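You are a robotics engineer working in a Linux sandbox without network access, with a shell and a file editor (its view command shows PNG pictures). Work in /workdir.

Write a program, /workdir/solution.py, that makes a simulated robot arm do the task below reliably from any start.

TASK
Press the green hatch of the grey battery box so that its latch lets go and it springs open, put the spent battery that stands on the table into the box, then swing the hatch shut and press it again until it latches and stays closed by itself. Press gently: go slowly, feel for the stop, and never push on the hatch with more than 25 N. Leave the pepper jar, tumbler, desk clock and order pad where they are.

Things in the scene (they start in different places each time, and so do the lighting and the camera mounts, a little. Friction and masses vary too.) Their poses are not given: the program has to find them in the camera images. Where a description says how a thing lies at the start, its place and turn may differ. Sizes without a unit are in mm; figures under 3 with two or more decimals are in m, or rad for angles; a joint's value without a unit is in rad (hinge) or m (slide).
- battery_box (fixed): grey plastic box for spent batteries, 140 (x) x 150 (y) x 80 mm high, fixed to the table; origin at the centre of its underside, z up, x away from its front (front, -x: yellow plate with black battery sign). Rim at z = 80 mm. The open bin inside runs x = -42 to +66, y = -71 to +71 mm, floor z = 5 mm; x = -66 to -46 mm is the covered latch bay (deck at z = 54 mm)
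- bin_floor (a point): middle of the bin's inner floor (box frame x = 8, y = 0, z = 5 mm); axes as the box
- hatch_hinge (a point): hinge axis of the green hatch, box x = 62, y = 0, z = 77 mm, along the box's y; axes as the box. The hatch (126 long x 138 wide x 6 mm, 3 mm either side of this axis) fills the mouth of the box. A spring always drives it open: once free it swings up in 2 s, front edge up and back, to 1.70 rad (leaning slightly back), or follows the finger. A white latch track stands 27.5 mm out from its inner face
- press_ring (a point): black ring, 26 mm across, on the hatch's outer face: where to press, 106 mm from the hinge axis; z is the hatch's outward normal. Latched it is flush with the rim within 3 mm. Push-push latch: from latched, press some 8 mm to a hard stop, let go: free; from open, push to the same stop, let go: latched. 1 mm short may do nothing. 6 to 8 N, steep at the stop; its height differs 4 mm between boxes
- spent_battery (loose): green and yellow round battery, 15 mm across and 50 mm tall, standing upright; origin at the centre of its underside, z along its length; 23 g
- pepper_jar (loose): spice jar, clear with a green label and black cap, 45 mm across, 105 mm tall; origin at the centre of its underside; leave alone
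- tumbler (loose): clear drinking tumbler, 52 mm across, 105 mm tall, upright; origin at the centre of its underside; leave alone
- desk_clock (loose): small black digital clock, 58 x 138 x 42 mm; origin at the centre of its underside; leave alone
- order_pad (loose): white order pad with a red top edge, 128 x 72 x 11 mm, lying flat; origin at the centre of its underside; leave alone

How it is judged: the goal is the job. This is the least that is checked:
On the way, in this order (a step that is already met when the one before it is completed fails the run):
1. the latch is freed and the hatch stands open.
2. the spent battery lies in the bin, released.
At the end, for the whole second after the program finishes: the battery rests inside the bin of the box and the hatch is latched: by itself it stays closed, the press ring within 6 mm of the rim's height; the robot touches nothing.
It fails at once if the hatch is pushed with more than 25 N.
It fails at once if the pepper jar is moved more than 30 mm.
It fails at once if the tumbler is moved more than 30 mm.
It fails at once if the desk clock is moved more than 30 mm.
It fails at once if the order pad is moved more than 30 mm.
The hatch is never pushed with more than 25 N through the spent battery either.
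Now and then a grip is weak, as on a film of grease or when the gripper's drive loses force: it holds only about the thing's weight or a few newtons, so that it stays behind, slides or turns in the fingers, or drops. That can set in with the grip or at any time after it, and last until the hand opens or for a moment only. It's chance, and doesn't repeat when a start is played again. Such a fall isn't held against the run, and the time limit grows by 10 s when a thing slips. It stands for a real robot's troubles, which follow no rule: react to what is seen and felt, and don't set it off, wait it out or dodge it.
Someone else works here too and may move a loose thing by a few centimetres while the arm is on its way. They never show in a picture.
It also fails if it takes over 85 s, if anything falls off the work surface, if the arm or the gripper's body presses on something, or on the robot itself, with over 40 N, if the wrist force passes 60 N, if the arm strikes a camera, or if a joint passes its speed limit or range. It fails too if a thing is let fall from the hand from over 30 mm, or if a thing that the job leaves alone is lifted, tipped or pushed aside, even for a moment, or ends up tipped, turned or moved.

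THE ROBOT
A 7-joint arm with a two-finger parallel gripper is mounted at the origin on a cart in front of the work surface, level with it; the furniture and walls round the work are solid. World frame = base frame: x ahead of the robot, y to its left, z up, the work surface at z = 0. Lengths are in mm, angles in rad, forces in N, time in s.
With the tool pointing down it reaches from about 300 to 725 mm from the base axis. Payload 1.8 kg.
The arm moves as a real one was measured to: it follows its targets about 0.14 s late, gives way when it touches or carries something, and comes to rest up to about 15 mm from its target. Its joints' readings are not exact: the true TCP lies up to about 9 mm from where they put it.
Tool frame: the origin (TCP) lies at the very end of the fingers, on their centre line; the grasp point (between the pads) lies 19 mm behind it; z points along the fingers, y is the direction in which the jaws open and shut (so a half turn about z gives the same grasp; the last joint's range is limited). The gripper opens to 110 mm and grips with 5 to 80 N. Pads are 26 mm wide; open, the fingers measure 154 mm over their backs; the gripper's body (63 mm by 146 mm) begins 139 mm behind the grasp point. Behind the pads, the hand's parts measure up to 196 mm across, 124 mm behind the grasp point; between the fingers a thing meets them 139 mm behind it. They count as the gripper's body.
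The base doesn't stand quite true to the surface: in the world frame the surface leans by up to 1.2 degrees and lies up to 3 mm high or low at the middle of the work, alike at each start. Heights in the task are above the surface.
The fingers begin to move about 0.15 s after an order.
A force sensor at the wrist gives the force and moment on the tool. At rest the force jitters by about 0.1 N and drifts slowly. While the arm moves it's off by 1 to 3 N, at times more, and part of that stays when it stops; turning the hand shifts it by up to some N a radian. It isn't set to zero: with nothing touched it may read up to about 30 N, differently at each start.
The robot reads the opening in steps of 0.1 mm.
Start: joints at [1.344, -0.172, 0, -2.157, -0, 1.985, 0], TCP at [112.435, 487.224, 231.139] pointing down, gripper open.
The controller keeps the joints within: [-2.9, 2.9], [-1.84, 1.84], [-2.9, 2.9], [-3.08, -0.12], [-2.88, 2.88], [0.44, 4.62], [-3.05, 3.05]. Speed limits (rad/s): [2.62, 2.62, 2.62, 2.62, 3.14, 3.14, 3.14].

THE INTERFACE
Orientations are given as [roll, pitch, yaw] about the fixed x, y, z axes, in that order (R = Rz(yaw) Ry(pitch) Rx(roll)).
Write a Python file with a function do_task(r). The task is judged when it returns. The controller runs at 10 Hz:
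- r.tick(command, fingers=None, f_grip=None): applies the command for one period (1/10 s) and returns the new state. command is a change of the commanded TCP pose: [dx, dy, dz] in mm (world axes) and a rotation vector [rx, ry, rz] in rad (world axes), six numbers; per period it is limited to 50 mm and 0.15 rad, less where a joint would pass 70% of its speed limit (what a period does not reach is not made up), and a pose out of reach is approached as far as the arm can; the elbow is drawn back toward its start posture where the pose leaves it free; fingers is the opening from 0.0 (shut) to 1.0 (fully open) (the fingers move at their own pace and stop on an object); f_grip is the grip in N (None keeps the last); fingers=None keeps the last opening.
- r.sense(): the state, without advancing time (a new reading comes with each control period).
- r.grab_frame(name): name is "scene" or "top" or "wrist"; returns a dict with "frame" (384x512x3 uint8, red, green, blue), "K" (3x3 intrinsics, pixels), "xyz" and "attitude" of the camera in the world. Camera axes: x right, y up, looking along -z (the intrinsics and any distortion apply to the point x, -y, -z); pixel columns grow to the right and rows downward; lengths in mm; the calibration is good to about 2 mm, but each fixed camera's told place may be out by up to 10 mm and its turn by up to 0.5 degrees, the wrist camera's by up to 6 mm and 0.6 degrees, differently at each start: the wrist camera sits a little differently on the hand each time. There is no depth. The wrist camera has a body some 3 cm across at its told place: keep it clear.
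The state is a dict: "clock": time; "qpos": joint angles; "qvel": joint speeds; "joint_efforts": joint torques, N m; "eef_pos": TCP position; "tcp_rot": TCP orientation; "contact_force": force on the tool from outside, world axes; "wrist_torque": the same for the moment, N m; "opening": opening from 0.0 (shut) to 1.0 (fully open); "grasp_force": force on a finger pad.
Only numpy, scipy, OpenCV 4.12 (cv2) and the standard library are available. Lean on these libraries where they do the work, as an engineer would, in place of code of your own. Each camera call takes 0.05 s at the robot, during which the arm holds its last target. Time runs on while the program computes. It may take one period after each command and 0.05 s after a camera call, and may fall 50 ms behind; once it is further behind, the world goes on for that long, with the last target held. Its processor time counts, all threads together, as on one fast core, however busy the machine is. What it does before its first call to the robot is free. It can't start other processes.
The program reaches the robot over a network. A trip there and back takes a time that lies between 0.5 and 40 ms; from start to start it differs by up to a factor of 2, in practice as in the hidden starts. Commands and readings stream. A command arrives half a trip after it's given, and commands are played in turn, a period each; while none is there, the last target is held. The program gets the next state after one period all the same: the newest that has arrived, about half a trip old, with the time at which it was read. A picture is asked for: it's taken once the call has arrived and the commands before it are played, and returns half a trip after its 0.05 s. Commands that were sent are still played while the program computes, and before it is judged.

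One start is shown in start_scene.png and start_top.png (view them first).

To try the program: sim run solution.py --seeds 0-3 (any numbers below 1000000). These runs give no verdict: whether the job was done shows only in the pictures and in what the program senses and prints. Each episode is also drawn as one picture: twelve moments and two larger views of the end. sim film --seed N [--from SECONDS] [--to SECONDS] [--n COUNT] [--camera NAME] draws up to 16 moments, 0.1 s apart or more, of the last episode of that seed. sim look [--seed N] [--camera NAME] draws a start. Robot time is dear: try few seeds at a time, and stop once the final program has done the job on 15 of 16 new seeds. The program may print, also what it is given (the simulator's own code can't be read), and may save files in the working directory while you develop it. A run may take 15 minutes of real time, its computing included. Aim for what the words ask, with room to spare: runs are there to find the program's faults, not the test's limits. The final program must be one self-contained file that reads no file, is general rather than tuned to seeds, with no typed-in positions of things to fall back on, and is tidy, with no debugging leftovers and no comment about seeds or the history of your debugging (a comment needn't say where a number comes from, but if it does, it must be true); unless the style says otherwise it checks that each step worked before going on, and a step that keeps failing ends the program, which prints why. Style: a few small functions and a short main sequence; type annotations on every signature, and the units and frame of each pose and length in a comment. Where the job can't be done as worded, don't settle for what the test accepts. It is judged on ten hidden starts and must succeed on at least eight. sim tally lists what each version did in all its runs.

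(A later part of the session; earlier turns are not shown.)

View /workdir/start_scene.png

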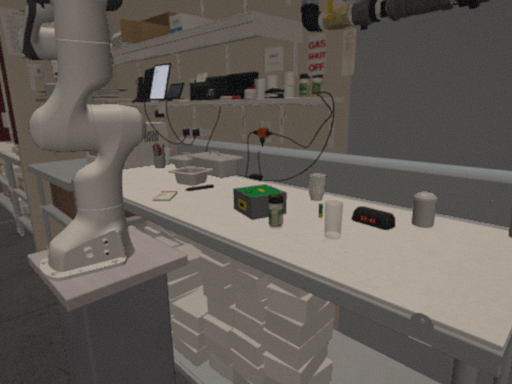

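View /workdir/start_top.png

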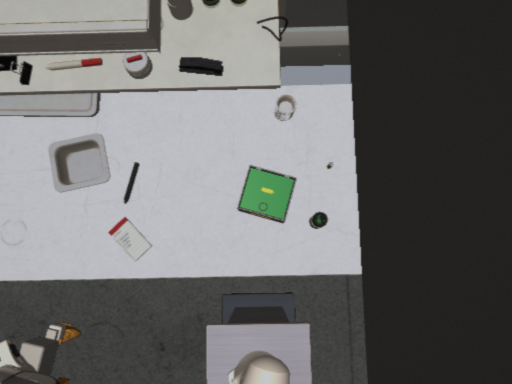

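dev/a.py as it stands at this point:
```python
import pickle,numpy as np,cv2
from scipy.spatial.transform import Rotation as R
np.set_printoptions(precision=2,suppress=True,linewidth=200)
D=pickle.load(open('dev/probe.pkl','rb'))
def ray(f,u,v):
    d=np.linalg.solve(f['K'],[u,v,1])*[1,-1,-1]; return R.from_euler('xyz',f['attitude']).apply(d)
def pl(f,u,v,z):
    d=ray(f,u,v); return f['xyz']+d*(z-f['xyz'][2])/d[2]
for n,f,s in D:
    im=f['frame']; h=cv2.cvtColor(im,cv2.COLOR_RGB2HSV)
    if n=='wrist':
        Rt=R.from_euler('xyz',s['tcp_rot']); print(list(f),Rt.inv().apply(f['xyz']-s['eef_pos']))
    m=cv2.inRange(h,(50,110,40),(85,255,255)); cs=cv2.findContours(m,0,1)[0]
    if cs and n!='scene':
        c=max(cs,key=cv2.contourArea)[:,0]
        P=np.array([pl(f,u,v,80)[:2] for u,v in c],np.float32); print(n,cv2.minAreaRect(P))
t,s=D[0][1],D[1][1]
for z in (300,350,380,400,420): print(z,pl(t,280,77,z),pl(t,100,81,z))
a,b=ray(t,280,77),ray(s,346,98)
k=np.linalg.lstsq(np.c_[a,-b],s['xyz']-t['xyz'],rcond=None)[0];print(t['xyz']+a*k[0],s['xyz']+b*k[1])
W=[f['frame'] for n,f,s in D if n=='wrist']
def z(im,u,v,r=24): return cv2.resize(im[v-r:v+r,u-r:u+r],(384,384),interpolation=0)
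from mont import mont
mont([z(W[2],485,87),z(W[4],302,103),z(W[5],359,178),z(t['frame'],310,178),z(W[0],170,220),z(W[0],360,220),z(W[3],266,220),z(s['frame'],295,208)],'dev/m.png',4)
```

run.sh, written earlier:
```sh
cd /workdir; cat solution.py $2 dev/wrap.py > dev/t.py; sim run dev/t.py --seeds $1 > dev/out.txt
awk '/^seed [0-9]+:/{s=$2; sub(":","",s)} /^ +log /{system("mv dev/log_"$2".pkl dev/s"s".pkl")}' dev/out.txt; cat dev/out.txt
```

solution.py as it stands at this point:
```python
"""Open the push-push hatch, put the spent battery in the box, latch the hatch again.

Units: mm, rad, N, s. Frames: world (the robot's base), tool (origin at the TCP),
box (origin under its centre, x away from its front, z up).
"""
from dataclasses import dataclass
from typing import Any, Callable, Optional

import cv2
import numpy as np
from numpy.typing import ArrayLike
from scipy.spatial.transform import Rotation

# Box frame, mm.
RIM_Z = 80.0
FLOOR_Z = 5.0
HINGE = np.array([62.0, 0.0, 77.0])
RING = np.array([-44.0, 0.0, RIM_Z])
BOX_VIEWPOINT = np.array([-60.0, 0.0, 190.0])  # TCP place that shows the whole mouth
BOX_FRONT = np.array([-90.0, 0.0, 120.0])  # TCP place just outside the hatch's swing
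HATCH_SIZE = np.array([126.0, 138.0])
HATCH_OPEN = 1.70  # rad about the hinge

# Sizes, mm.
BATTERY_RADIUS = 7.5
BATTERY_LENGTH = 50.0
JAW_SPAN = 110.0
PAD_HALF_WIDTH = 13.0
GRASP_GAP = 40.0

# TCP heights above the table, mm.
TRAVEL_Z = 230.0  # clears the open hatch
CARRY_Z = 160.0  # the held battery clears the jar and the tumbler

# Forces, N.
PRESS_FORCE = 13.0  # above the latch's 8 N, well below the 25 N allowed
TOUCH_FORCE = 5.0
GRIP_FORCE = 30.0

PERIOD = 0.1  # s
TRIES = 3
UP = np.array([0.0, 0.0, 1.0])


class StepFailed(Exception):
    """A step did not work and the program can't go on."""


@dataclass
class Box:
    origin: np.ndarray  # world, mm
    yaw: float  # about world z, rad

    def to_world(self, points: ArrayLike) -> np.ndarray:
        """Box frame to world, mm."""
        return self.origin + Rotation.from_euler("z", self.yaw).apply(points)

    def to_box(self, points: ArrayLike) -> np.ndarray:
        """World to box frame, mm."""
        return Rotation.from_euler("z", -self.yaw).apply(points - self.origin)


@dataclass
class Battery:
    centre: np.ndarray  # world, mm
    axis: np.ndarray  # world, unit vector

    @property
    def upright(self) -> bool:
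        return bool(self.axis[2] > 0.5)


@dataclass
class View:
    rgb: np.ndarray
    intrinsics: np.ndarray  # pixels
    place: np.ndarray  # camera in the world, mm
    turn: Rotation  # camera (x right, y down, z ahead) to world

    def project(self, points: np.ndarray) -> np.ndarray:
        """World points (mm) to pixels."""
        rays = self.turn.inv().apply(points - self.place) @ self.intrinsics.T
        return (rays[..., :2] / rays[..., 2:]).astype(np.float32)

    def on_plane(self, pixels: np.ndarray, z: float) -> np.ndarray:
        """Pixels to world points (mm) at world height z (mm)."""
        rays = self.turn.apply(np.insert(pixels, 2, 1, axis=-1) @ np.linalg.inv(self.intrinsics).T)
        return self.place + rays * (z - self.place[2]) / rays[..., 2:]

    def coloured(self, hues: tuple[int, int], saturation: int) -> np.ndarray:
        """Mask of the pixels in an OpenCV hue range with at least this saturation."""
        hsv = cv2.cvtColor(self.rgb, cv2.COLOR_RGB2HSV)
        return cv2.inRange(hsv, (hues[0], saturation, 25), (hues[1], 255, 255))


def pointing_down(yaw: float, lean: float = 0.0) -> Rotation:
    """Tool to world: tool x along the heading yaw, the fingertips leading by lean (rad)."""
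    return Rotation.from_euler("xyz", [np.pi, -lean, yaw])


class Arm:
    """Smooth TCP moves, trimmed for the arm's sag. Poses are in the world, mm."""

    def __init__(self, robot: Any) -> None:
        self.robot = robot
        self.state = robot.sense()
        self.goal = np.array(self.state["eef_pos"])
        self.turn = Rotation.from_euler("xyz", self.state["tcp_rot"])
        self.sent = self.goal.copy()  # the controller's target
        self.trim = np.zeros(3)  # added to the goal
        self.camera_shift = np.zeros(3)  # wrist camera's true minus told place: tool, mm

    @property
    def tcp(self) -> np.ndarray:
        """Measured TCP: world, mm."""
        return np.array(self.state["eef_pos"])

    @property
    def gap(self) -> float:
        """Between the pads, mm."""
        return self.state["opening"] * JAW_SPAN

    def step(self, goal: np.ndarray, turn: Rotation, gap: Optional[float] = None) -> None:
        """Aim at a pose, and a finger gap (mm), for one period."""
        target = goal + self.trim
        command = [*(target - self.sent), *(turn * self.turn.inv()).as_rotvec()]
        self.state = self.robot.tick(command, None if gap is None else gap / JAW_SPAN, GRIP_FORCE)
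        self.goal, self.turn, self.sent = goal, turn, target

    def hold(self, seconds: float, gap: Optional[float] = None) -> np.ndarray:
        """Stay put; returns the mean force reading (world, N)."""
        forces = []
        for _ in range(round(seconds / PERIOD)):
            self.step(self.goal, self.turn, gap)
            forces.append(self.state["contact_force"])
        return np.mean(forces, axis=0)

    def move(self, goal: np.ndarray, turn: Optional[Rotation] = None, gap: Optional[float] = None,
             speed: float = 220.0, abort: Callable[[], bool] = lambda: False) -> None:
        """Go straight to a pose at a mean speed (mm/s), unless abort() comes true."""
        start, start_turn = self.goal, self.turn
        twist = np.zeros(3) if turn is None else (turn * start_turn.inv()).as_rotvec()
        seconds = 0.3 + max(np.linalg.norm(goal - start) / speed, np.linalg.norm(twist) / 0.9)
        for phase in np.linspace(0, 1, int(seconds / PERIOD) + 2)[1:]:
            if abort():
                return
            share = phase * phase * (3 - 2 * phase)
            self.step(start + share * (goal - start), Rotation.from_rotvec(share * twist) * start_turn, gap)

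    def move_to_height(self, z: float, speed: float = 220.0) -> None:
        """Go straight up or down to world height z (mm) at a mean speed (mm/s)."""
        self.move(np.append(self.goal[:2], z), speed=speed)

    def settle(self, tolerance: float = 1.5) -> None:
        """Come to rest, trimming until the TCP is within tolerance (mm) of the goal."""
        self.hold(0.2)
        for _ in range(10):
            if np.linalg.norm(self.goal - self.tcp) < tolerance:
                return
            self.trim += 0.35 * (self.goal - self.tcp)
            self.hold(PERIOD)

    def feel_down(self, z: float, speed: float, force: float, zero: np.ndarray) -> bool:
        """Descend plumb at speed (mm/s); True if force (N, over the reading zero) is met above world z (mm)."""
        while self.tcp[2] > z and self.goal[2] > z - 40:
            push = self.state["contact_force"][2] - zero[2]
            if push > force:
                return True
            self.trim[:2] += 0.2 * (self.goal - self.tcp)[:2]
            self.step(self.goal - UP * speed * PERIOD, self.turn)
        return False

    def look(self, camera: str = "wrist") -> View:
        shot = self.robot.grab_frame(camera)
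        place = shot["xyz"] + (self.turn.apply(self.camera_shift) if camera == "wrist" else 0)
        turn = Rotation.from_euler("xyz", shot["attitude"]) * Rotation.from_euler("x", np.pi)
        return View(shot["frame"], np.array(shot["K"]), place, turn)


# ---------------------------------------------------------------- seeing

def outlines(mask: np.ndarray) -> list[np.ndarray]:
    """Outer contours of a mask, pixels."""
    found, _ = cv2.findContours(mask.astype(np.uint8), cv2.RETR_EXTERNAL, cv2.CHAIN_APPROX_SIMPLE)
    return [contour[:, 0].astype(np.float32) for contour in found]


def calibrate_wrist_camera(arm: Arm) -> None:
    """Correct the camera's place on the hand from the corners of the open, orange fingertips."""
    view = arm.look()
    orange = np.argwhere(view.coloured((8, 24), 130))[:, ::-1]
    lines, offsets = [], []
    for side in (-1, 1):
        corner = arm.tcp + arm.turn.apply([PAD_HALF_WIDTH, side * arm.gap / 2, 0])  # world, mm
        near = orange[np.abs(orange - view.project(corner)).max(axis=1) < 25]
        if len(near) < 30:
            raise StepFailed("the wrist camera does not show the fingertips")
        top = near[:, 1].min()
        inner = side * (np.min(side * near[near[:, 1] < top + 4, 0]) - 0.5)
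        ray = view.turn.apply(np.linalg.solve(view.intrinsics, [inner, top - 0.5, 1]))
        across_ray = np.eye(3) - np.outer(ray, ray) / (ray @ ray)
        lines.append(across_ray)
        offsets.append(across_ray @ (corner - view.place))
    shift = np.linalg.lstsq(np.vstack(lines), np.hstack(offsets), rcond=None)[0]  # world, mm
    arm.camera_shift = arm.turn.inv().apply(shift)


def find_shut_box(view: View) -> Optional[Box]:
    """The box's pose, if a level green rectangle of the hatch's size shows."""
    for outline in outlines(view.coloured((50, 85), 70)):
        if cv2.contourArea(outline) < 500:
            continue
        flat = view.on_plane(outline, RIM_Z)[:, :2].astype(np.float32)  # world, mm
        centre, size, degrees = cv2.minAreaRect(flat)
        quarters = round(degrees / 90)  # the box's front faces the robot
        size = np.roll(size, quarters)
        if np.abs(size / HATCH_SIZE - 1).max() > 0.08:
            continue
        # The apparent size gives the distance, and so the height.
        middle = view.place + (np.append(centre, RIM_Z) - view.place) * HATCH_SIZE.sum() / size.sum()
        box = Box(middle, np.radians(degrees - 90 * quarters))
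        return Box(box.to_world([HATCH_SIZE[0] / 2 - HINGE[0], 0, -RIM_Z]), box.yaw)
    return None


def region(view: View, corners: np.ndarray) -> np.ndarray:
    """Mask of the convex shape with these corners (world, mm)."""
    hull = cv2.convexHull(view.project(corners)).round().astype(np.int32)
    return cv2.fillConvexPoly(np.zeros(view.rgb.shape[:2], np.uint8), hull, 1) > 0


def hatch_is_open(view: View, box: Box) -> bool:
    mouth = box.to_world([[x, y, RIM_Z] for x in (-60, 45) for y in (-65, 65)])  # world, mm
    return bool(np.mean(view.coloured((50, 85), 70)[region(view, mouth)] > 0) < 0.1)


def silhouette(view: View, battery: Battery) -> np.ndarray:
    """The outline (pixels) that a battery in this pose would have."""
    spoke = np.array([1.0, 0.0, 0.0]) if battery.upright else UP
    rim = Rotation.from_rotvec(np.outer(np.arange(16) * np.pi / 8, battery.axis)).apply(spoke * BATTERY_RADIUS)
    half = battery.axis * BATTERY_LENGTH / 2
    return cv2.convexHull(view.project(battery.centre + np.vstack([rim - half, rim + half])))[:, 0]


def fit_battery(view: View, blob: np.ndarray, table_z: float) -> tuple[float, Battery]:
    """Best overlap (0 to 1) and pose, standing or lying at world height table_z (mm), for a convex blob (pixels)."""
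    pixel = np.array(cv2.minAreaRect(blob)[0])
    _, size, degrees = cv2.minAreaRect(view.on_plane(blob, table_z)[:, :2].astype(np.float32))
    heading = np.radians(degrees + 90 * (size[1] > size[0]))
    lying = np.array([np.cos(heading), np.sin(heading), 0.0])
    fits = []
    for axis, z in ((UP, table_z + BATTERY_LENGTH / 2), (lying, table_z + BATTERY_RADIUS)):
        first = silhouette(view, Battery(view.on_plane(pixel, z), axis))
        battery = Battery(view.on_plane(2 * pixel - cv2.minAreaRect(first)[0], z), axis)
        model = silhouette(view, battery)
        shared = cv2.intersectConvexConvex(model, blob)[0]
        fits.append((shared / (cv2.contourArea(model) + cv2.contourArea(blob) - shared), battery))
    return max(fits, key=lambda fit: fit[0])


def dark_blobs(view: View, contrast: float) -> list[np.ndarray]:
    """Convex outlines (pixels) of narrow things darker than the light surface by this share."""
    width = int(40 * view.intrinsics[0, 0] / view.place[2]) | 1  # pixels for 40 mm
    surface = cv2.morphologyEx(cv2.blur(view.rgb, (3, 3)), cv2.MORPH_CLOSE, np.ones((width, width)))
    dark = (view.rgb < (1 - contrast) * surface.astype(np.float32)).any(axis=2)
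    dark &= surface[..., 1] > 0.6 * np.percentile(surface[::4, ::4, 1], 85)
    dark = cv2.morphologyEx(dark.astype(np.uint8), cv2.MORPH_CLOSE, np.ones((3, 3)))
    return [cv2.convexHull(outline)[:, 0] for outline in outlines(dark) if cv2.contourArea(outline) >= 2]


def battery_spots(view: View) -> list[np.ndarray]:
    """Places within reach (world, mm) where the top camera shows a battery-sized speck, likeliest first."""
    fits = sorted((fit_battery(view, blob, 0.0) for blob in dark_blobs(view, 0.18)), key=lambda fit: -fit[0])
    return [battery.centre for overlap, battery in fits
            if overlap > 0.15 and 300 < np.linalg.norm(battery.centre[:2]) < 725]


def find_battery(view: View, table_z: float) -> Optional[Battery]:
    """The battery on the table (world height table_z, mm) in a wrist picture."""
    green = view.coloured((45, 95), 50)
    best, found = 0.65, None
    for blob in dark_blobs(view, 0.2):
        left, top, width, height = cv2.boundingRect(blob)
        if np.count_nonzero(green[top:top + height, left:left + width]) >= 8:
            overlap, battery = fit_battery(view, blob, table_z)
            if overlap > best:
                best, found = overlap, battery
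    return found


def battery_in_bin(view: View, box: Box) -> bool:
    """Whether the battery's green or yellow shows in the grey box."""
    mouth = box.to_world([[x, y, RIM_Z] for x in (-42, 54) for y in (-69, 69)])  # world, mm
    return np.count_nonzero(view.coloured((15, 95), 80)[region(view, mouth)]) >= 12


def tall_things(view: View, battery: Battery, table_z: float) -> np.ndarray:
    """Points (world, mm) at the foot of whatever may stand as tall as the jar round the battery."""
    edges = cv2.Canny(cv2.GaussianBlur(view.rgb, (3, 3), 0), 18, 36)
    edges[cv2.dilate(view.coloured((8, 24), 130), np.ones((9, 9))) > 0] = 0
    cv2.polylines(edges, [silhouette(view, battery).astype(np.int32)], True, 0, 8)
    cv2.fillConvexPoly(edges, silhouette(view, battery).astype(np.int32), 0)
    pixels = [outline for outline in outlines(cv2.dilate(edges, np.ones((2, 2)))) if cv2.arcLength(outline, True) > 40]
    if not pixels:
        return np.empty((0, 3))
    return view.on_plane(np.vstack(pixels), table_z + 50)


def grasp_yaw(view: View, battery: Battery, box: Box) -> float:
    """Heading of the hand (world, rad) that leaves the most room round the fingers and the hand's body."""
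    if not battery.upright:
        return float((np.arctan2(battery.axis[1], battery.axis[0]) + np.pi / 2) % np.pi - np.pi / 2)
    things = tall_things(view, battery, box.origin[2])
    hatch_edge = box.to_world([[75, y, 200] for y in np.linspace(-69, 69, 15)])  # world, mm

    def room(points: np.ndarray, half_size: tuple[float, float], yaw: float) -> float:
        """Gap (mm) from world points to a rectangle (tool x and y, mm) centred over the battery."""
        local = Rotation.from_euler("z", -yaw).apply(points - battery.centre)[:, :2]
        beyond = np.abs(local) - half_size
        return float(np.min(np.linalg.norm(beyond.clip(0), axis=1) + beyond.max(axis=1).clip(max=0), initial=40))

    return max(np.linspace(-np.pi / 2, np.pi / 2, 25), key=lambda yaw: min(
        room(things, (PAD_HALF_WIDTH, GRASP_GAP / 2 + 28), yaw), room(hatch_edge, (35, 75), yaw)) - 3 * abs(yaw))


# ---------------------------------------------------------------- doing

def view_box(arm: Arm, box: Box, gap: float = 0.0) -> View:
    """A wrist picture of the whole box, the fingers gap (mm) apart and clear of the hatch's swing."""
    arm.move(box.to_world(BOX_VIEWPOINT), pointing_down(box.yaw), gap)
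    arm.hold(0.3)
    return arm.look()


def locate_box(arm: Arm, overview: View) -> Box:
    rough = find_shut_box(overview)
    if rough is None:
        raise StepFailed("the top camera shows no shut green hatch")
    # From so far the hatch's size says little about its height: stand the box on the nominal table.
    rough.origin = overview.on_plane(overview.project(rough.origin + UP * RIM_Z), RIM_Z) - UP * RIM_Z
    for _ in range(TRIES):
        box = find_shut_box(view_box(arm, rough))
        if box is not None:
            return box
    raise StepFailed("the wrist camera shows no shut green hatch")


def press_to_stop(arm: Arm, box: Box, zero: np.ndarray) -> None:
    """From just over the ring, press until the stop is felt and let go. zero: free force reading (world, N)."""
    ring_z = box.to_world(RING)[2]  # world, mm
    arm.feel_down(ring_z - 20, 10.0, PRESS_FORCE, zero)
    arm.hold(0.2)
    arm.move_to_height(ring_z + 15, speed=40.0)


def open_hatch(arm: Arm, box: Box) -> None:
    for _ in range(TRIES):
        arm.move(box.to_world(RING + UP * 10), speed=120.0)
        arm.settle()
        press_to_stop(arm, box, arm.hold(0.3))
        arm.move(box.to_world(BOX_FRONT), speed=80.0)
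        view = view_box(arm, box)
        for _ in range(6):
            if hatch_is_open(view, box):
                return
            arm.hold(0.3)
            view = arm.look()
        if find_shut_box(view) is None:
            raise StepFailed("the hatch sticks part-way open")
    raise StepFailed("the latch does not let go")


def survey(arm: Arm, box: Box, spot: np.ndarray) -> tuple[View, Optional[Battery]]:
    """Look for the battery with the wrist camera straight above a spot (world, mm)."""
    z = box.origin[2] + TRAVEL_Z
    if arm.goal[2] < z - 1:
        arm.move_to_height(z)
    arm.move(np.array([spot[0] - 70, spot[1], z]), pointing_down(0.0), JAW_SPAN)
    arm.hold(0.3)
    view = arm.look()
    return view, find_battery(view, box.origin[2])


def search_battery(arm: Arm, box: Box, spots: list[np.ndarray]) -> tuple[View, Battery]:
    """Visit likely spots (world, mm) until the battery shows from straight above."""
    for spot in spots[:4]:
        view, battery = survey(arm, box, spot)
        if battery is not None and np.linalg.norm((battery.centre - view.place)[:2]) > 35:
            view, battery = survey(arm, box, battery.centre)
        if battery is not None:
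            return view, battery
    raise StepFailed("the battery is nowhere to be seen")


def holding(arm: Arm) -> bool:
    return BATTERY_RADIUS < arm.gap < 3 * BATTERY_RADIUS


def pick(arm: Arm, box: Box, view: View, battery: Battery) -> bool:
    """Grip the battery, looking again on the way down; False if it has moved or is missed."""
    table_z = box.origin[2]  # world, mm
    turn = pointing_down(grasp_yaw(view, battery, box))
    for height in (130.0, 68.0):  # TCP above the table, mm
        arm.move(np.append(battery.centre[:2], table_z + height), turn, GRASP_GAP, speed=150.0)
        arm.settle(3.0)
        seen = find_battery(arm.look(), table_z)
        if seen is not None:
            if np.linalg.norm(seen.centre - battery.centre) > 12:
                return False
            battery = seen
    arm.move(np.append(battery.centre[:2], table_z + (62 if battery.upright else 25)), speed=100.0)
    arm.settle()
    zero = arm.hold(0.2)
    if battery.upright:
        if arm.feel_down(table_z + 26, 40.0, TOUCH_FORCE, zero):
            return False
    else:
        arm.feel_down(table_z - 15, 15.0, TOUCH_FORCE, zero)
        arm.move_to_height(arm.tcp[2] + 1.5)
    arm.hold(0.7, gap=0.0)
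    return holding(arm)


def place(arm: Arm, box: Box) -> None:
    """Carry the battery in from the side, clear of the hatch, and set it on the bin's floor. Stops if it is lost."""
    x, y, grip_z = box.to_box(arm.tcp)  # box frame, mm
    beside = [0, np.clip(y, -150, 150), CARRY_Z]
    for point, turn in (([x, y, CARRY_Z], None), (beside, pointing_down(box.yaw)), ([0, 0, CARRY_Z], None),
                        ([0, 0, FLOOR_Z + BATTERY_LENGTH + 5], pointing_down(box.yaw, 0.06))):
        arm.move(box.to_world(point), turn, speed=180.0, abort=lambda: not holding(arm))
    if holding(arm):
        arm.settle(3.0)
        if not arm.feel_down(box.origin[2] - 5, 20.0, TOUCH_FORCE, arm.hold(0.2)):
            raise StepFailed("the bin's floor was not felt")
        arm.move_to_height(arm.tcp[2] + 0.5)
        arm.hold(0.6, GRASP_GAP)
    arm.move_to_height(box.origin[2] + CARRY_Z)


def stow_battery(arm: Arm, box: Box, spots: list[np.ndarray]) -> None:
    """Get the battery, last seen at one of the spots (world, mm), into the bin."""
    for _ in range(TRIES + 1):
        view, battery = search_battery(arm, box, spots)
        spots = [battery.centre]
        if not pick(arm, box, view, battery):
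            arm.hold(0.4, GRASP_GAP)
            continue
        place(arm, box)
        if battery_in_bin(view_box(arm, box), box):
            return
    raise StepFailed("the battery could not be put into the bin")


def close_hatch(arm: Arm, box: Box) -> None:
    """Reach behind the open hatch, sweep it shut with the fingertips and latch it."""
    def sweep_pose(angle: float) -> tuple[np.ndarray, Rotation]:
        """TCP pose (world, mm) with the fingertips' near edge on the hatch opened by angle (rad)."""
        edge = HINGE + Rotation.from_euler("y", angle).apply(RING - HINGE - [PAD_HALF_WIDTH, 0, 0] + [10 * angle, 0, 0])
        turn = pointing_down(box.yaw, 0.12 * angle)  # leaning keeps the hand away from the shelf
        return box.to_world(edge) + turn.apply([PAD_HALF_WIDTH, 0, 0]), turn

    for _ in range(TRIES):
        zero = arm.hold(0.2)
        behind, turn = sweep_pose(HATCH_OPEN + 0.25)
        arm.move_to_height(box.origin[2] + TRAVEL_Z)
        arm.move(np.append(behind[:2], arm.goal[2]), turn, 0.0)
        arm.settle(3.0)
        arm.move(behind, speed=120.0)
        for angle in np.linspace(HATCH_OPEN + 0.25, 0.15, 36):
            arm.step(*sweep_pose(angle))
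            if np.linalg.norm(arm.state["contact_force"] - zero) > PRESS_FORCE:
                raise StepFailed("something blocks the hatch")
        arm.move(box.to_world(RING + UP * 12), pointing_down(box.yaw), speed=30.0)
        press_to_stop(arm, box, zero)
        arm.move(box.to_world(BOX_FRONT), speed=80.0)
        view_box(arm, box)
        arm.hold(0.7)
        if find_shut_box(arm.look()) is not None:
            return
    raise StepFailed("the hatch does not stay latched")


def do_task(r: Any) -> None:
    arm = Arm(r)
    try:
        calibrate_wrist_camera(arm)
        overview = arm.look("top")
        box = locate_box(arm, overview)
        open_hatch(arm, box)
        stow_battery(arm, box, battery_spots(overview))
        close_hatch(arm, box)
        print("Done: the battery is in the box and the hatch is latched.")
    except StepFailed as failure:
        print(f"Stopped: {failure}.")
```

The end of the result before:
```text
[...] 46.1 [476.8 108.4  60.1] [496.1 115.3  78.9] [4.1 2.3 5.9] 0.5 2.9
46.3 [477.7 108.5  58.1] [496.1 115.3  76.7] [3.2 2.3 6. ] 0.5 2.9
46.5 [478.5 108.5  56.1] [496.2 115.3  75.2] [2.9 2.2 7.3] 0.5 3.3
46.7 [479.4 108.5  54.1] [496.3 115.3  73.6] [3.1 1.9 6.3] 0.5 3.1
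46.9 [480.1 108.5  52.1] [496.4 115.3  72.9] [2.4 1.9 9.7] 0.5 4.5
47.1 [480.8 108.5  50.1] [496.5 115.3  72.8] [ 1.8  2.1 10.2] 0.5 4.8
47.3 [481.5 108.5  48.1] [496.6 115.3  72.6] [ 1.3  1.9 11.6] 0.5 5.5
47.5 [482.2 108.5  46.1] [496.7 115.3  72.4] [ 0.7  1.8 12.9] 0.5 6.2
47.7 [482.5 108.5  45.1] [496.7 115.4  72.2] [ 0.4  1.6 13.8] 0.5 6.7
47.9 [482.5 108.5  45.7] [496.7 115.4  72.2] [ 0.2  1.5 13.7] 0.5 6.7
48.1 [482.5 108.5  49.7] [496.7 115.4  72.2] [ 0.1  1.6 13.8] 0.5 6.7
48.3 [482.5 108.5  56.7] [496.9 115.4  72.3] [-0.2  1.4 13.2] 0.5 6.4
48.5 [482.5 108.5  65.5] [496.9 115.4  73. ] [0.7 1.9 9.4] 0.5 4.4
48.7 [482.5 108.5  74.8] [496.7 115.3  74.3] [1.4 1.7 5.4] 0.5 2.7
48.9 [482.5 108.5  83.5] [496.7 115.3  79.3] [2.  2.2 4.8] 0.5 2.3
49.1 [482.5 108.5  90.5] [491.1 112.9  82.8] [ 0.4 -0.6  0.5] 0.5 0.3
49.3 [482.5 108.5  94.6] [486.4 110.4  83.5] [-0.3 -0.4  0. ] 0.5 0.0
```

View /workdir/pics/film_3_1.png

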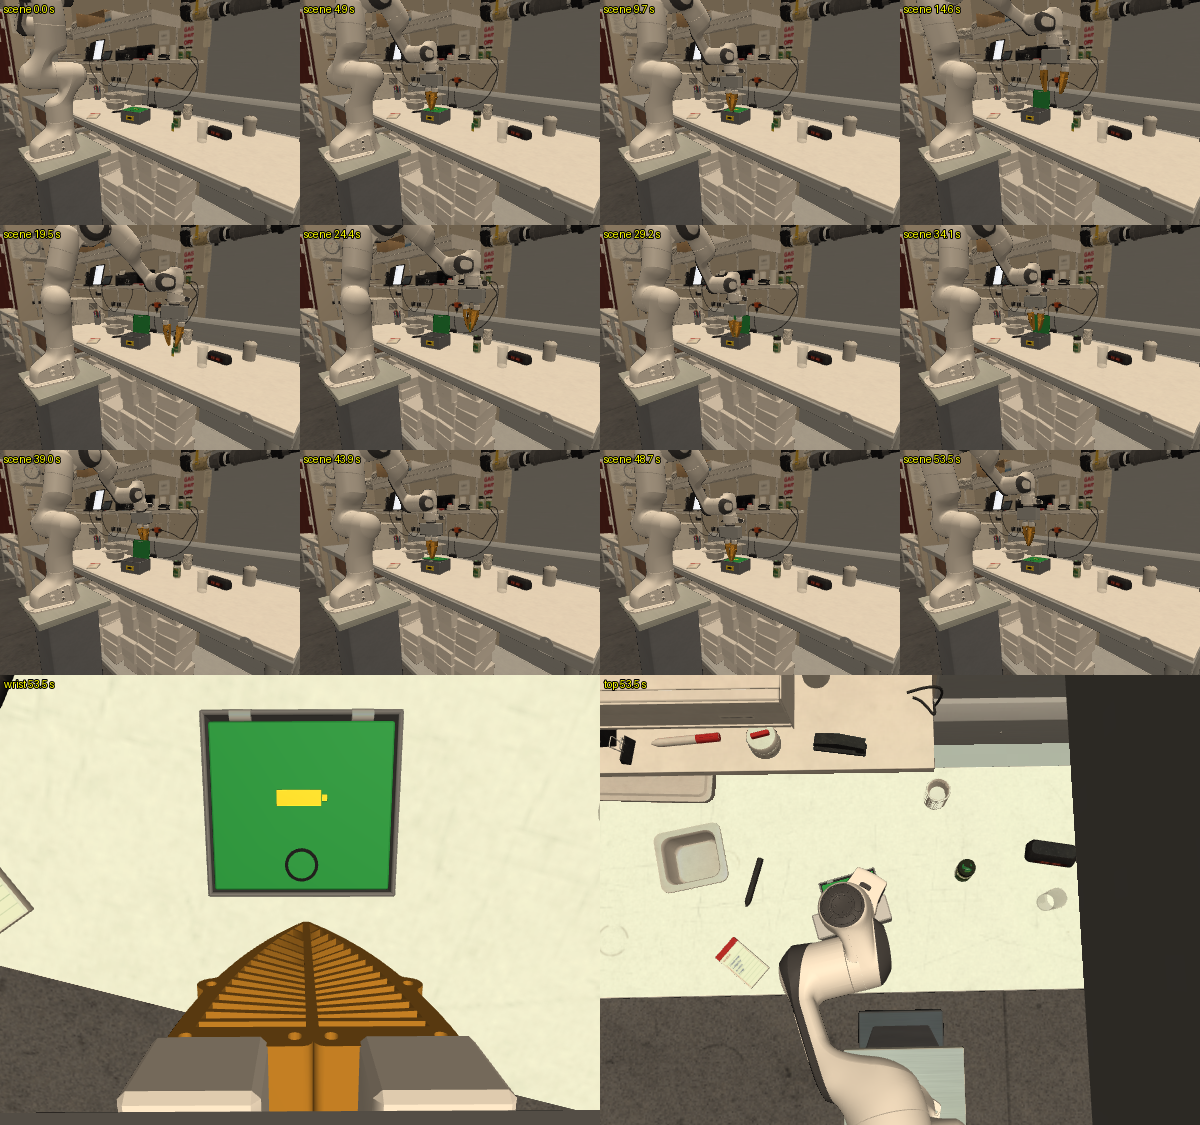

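```bash
cd /workdir; cat > dev/ed.py <<'E'
import re
s=open('/workdir/solution.py').read()
def rep(a,b):
    global s
    assert s.count(a)==1,(s.count(a),a); s=s.replace(a,b)
def fn(name,new,ind=''):
    global s
    m=re.search(rf'^{ind}def {name}\(.*?(?=\n+(?:{ind}def |{ind}@|def |class |# ---)|\Z)',s,re.S|re.M); s=s[:m.start()]+new.strip('\n')+s[m.end():]
def save(): open('/workdir/solution.py','w').write(s.rstrip('\n')+'\n')
E
cd dev; python3 - <<'E'
from ed import *
rep("PRESS_FORCE = 13.0","PRESS_FORCE = 14.0")
rep("PERIOD = 0.1  # s\n","PRESS_LEAN = 0.18  # rad; one edge of the fingertips touches, and the hand stays away from the shelf\nPERIOD = 0.1  # s\nLAG = 0.22  # s from a command to its reading\n")
rep("cv2.CHAIN_APPROX_SIMPLE","cv2.CHAIN_APPROX_NONE")
fn('settle','''
    def settle(self) -> None:
        """Come to rest, trimming until the TCP is within 3 mm of the goal."""
        self.hold(0.2)
        for _ in range(10):
            if np.linalg.norm(self.goal - self.tcp) < 3:
                return
            self.trim += 0.22 * (self.goal - self.tcp)
            self.hold(PERIOD)
''','    ')
fn('feel_down','''
    def feel_down(self, z: float, speed: float, force: float, zero: np.ndarray) -> bool:
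        """Descend plumb at speed (mm/s) to world z (mm); True if stopped by force (N) over the reading zero."""
        while self.tcp[2] - speed * LAG > z and self.goal[2] > z - 40:
            push = self.state["contact_force"][2] - zero[2]
            if push > force:
                return True
            if push < 2:  # in contact, friction would wind the trim up
                self.trim[:2] += 0.15 * (self.goal - self.tcp)[:2]
            self.step(self.goal - UP * speed * PERIOD, self.turn)
        return False
''','    ')
fn('tall_things','''
def neighbours(view: View, battery: Battery, table_z: float) -> np.ndarray:
    """Edges of other things seen from above the battery, as world points (mm) at height table_z (mm)."""
    edges = cv2.Canny(cv2.GaussianBlur(view.rgb, (3, 3), 0), 18, 36)
    known = cv2.fillConvexPoly(view.coloured(*ORANGE), silhouette(view, battery).astype(np.int32), 255)
    edges[cv2.dilate(known, np.ones((11, 11))) > 0] = 0
    _, labels, stats, _ = cv2.connectedComponentsWithStats(edges)
    long_edges = (edges > 0) & (stats[labels, cv2.CC_STAT_AREA] > 25)
    return view.on_plane(np.argwhere(long_edges)[:, ::-1], table_z)
''')
fn('grasp_yaw','''
def clearance(points: np.ndarray, half_size: tuple[float, float], yaw: float) -> float:
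    """Gap (mm, at most 30) from points (world axes, mm from the TCP) to a centred rectangle (mm) turned by yaw."""
    beyond = np.abs(Rotation.from_euler("z", -yaw).apply(points)[:, :2]) - half_size
    return float(np.min(np.linalg.norm(beyond.clip(0), axis=1) + beyond.max(axis=1).clip(max=0), initial=30))


def grasp_yaw(view: View, battery: Battery, box: Box) -> float:
    """Heading of the hand (world, rad) that leaves the most room round the fingers and the hand's body."""
    if battery.upright:
        natural, offsets = 0.0, np.linspace(-np.pi / 2, np.pi / 2, 25)
    else:
        natural = (np.arctan2(battery.axis[1], battery.axis[0]) + np.pi / 2) % np.pi - np.pi / 2
        offsets = np.linspace(-0.3, 0.3, 5)
    things = neighbours(view, battery, box.origin[2]) - battery.centre  # world axes, mm
    hatch_top = box.to_world([[75, y, 200] for y in np.linspace(-69, 69, 15)]) - battery.centre
    room = np.array([min(clearance(things, FINGERS_HALF_SIZE, yaw), clearance(hatch_top, HAND_HALF_SIZE, yaw))
                     for yaw in natural + offsets])
    if room.max() < -15:
        raise StepFailed("there is no room for the fingers round the battery")
    return float(natural + offsets[np.argmax(room - 3 * np.abs(offsets))])
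''')
rep("GRASP_GAP = 40.0\n","GRASP_GAP = 40.0\nFINGERS_HALF_SIZE = (PAD_HALF_WIDTH, GRASP_GAP / 2 + 28)  # tool x and y, level with the jar's top\nHAND_HALF_SIZE = (35.0, 75.0)  # tool x and y\n")
rep("PRESS_LEAN = ","# Colours: OpenCV hue range and least saturation.\nORANGE = ((8, 24), 130)\nHATCH_GREEN = ((50, 85), 70)\n\nPRESS_LEAN = ")
import ed
ed.s=ed.s.replace("coloured((8, 24), 130)","coloured(*ORANGE)").replace("coloured((50, 85), 70)","coloured(*HATCH_GREEN)")
fn('view_box','''
def view_box(arm: Arm, box: Box, aside: float = 0.0) -> View:
    """A wrist picture of the whole box from box y = aside (mm), the fingers shut and clear of the hatch's swing."""
    arm.move(box.to_world(BOX_VIEWPOINT + [0, aside, 0]), pointing_down(box.yaw), 0.0)
    arm.hold(0.3)
    return arm.look()
''')
fn('press_to_stop','''
def on_ring(box: Box, angle: float) -> tuple[np.ndarray, Rotation]:
    """TCP pose (world, mm) that puts the fingertips' lower edge on the ring of a hatch open by angle (rad)."""
    ring = box.to_world(HINGE + Rotation.from_euler("y", angle).apply(RING - HINGE))
    turn = pointing_down(box.yaw, PRESS_LEAN)
    return ring + turn.apply([PAD_HALF_WIDTH, 0, 0]), turn


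def press_to_stop(arm: Arm, box: Box, zero: np.ndarray) -> float:
    """Press until the stop is felt, let go and back out. zero is the free force reading (world, N).

    Returns how far (mm) below the expected rim the stop was.
    """
    level_z = on_ring(box, 0.0)[0][2]  # TCP on the level hatch: world, mm
    felt = arm.feel_down(level_z - 25, 14.0, PRESS_FORCE, zero)
    arm.hold(0.2)
    depth = level_z - arm.tcp[2]
    arm.move_to_height(level_z + 20, speed=60.0)
    arm.move(box.to_world(BOX_FRONT), speed=100.0)
    if not felt:
        raise StepFailed("the hatch's stop was not felt")
    return depth
''')
fn('open_hatch','''
def open_hatch(arm: Arm, box: Box) -> Box:
    """Free the latch; returns the box with its height corrected by touch."""
    for _ in range(TRIES):
        arm.move(*on_ring(box, 0.15), speed=150.0)
        arm.settle()
        depth = press_to_stop(arm, box, arm.hold(0.2))
        view = view_box(arm, box)
        for _ in range(8):
            if hatch_is_open(view, box):
                return Box(box.origin + UP * (LATCH_TRAVEL - depth), box.yaw)
            arm.hold(0.2)
            view = arm.look()
        if find_shut_box(view) is None:
            raise StepFailed("the hatch sticks part-way open")
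    raise StepFailed("the latch does not let go")
''')
rep("        open_hatch(arm, box)","        box = open_hatch(arm, box)")
rep("HATCH_OPEN = ","LATCH_TRAVEL = 8.0\nHATCH_OPEN = ")
rep("np.array([spot[0] - 70, spot[1], z])","np.array([np.clip(spot[0] - 70, 300, 610), spot[1], z])")
rep("    for spot in spots[:4]:\n","    ahead = np.array([130.0, 0.0, 0.0])  # world, mm\n    for spot in spots[:3] + [first + sign * ahead for first in spots[:1] for sign in (1, -1)]:\n")
fn('pick','''
def pick(arm: Arm, box: Box, view: View, battery: Battery) -> bool:
    """Grip the battery, looking again on the way down; False if it has moved or is missed."""
    table_z = box.origin[2]  # world, mm
    arm.move(np.append(battery.centre[:2], arm.goal[2]), pointing_down(grasp_yaw(view, battery, box)), GRASP_GAP)
    zero = arm.hold(0.2)
    for height, speed in ((130.0, 120.0), (70.0, 70.0)):  # TCP above the table, mm; mm/s
        if arm.feel_down(table_z + height, speed, 2 * TOUCH_FORCE, zero):
            return False
        arm.hold(0.2)
        zero = arm.hold(0.2)
        seen = find_battery(arm.look(), table_z) or battery
        if np.linalg.norm(seen.centre - battery.centre) > 10:
            return False
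        battery = seen
        arm.goal = np.append(battery.centre[:2], arm.goal[2])
    if battery.upright:
        if arm.feel_down(table_z + 20, 35.0, TOUCH_FORCE, zero):
            return False
    else:
        arm.feel_down(table_z - 15, 35.0, TOUCH_FORCE, zero)
        arm.move_to_height(arm.tcp[2] + 2)
    arm.hold(0.2)
    arm.hold(0.6, gap=0.0)
    return holding(arm)
''')
fn('place','''
def place(arm: Arm, box: Box) -> None:
    """Carry the battery in from the side, clear of the hatch, and set it on the bin's floor. Stops if it is lost."""
    x, y, _ = box.to_box(arm.goal)  # box frame, mm
    turn = pointing_down(box.yaw, 0.06)  # the lean keeps the camera off the hatch
    route = (([x, y, CARRY_Z], None), ([0, np.clip(y, -150, 150), CARRY_Z], turn), ([0, 0, CARRY_Z], turn),
             ([0, 0, FLOOR_Z + BATTERY_LENGTH + 5], turn))  # box frame, mm
    for point, point_turn in route:
        arm.move(box.to_world(point), point_turn, abort=lambda: not holding(arm))
    if holding(arm):
        arm.hold(0.2)
        if not arm.feel_down(box.origin[2] - 12, 25.0, TOUCH_FORCE, arm.hold(0.2)):
            raise StepFailed("the bin's floor was not felt")
        arm.move_to_height(arm.tcp[2])
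    arm.hold(0.5, GRASP_GAP)
    arm.move_to_height(box.origin[2] + CARRY_Z)
''')
fn('stow_battery','''
def stow_battery(arm: Arm, box: Box, spots: list[np.ndarray]) -> None:
    """Get the battery, expected at one of the spots (world, mm), into the bin."""
    for _ in range(TRIES + 1):
        view, battery = search_battery(arm, box, spots)
        if pick(arm, box, view, battery):
            place(arm, box)
        else:
            arm.hold(0.4, GRASP_GAP)
        spots = [arm.tcp, battery.centre]
        near_box = np.linalg.norm(box.to_box(arm.tcp)[:2]) < 130
        if near_box:
            arm.move_to_height(box.origin[2] + TRAVEL_Z)
            if battery_in_bin(view_box(arm, box, -70.0), box):
                return
    raise StepFailed("the battery could not be put into the bin")
''')
rep("    arm.hold(0.5, GRASP_GAP)\n    arm.move_to_height(box.origin[2] + CARRY_Z)","    arm.hold(0.5, GRASP_GAP)")
fn('close_hatch','''
def close_hatch(arm: Arm, box: Box) -> None:
    """Reach behind the open hatch, sweep it shut with the fingertips and latch it."""
    for _ in range(TRIES):
        behind, turn = on_ring(box, HATCH_OPEN + 0.22)
        arm.move_to_height(box.origin[2] + TRAVEL_Z)
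        arm.move(np.append(behind[:2], arm.goal[2]), turn, 0.0)
        arm.move(behind, speed=100.0)
        arm.settle()
        zero = arm.hold(0.2)
        for angle in np.linspace(HATCH_OPEN + 0.22, 0.05, 36):
            arm.step(*on_ring(box, angle))
            if np.linalg.norm(arm.state["contact_force"] - zero) > PRESS_FORCE:
                raise StepFailed("something blocks the hatch")
        press_to_stop(arm, box, zero)
        view_box(arm, box)
        arm.hold(0.5)
        if find_shut_box(arm.look()) is not None:
            return
    raise StepFailed("the hatch does not stay latched")
''')
save()
E
cd ..; bash dev/run.sh 18,25,27
```

```text
seed 18: ran (30.57 s)
  peaks (forces smoothed over 0.04 s; joint_speed as a share of its limit): {'wrist_N': 16.59, 'joint_speed': 0.33}; upsets: ['spent_battery was moved 35 mm at 17.6 s']
  printed:
    0.0-0.0 calibrate_wrist_camera [ 4.11 -0.98  4.12]
    0.0-0.0 find_shut_box Box(origin=([593.16,  50.7 ,  -4.64]), yaw=(-0.2526097509836675))
    3.5-3.5 find_shut_box Box(origin=([596.18,  46.  ,   1.22]), yaw=(-0.254306717230266))
    5.9-12.1 press_to_stop ((8.191924378224869), 'Fmax', (16.9), 'deepest', ([-28.61,  -0.04,  74.12]))
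    13.1-13.1 hatch_is_open True
    13.1-13.1 battery_spots [([ 571.07, -242.79,   25.  ]), ([453.94, 408.18,   7.5 ]), ([146.4, 624.6,   7.5]), ([409.8 , 386.17,  25.  ]), ([601.44, 403.93,   7.5 ]), ([ 611.71
    15.6-15.6 find_battery Battery(centre=([ 575.52, -253.79,   26.03]), axis=([0., 0., 1.]))
    15.6-15.6 grasp_yaw 0.9162978572970228
    18.5-18.5 find_battery None
    19.9-19.9 find_battery None
    15.6-22.2 pick False
    25.6-25.6 find_battery None
    26.3-26.3 find_battery None
    27.5-27.5 find_battery None
    29.2-29.2 find_battery None
    Stopped: the battery is nowhere to be seen.
    log 357822
seed 25: ran (43.43 s)
  peaks (forces smoothed over 0.04 s; joint_speed as a share of its limit): {'wrist_N': 17.18, 'joint_speed': 0.29}
  printed:
    0.0-0.0 calibrate_wrist_camera [2.36 4.54 1.12]
    0.0-0.0 find_shut_box Box(origin=([ 493.39, -113.74,  -12.13]), yaw=(-0.07057150520017325))
    3.8-3.8 find_shut_box Box(origin=([ 507.73, -109.06,    2.41]), yaw=(-0.07411137892110657))
    5.4-10.8 press_to_stop ((6.520779126191883), 'Fmax', (17.2), 'deepest', ([-29.03,  -0.08,  75.79]))
    11.8-11.8 hatch_is_open True
    11.8-11.8 battery_spots [([ 489.96, -267.9 ,   25.  ]), ([430.09, 458.28,   7.5 ]), ([  5.  , 668.22,   7.5 ]), ([ 52.37, 700.48,   7.5 ]), ([ 543.67, -416.92,    7.5 ]), ([1
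    13.7-13.7 find_battery Battery(centre=([ 506.06, -267.04,   28.89]), axis=([0., 0., 1.]))
    13.7-13.7 grasp_yaw 0.0
    15.9-15.9 find_battery Battery(centre=([ 505.16, -267.94,   28.89]), axis=([0., 0., 1.]))
    17.2-17.2 find_battery Battery(centre=([ 504.8 , -268.68,   28.89]), axis=([0., 0., 1.]))
    13.7-19.6 pick True
    19.6-26.1 place None
    28.5-28.5 battery_in_bin True
    35.4-40.5 press_to_stop ((7.49998668283277), 'Fmax', (16.3), 'deepest', ([-22.92,  -4.56,  74.82]))
    42.1-42.1 find_shut_box Box(origin=([ 507.53, -109.55,    3.73]), yaw=(-0.076511952327704))
    Done: the battery is in the box and the hatch is latched.
    log 367374
seed 27: ran (45.52 s)
  peaks (forces smoothed over 0.04 s; joint_speed as a share of its limit): {'wrist_N': 16.88, 'joint_speed': 0.32}; upsets: ['spent_battery was moved 32 mm at 13.5 s']
  printed:
    0.0-0.0 calibrate_wrist_camera [-0.67 -3.96 -0.88]
    0.0-0.0 find_shut_box Box(origin=([507.3 ,  86.96,   7.53]), yaw=(-0.1020419466435851))
    3.1-3.1 find_shut_box Box(origin=([508.57,  91.34,  -0.6 ]), yaw=(-0.10526290682398143))
    5.0-10.7 press_to_stop ((8.781189196424222), 'Fmax', (17.0), 'deepest', ([-28.32,  -0.53,  73.54]))
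    11.7-11.7 hatch_is_open True
    11.7-11.7 battery_spots [([ 488.67, -283.69,   25.  ]), ([386.14, 446.85,   7.5 ]), ([ 63.18, 709.59,   7.5 ]), ([367.88, 397.76,  25.  ]), ([138.97, 611.04,   7.5 ]), ([581.
    14.6-14.6 find_battery Battery(centre=([ 462.39, -267.04,   23.62]), axis=([0., 0., 1.]))
    14.6-14.6 grasp_yaw -0.9162978572970231
    17.5-17.5 find_battery Battery(centre=([ 460.19, -265.63,   23.62]), axis=([0., 0., 1.]))
    18.8-18.8 find_battery Battery(centre=([ 459.59, -265.1 ,   23.62]), axis=([0., 0., 1.]))
    14.6-21.2 pick True
    21.2-28.5 place None
    30.9-30.9 battery_in_bin True
    37.5-42.6 press_to_stop ((7.403608173290991), 'Fmax', (16.3), 'deepest', ([-21.8 ,   1.74,  74.92]))
    44.2-44.2 find_shut_box Box(origin=([508.46,  91.01,  -0.63]), yaw=(-0.10065856761534343))
    Done: the battery is in the box and the hatch is latched.
    log 374208
seed 18 drawn, picture: /workdir/pics/film_6_18.png
seed 25 drawn, picture: /workdir/pics/film_6_25.png
seed 27 drawn, picture: /workdir/pics/film_6_27.png
3 run
```

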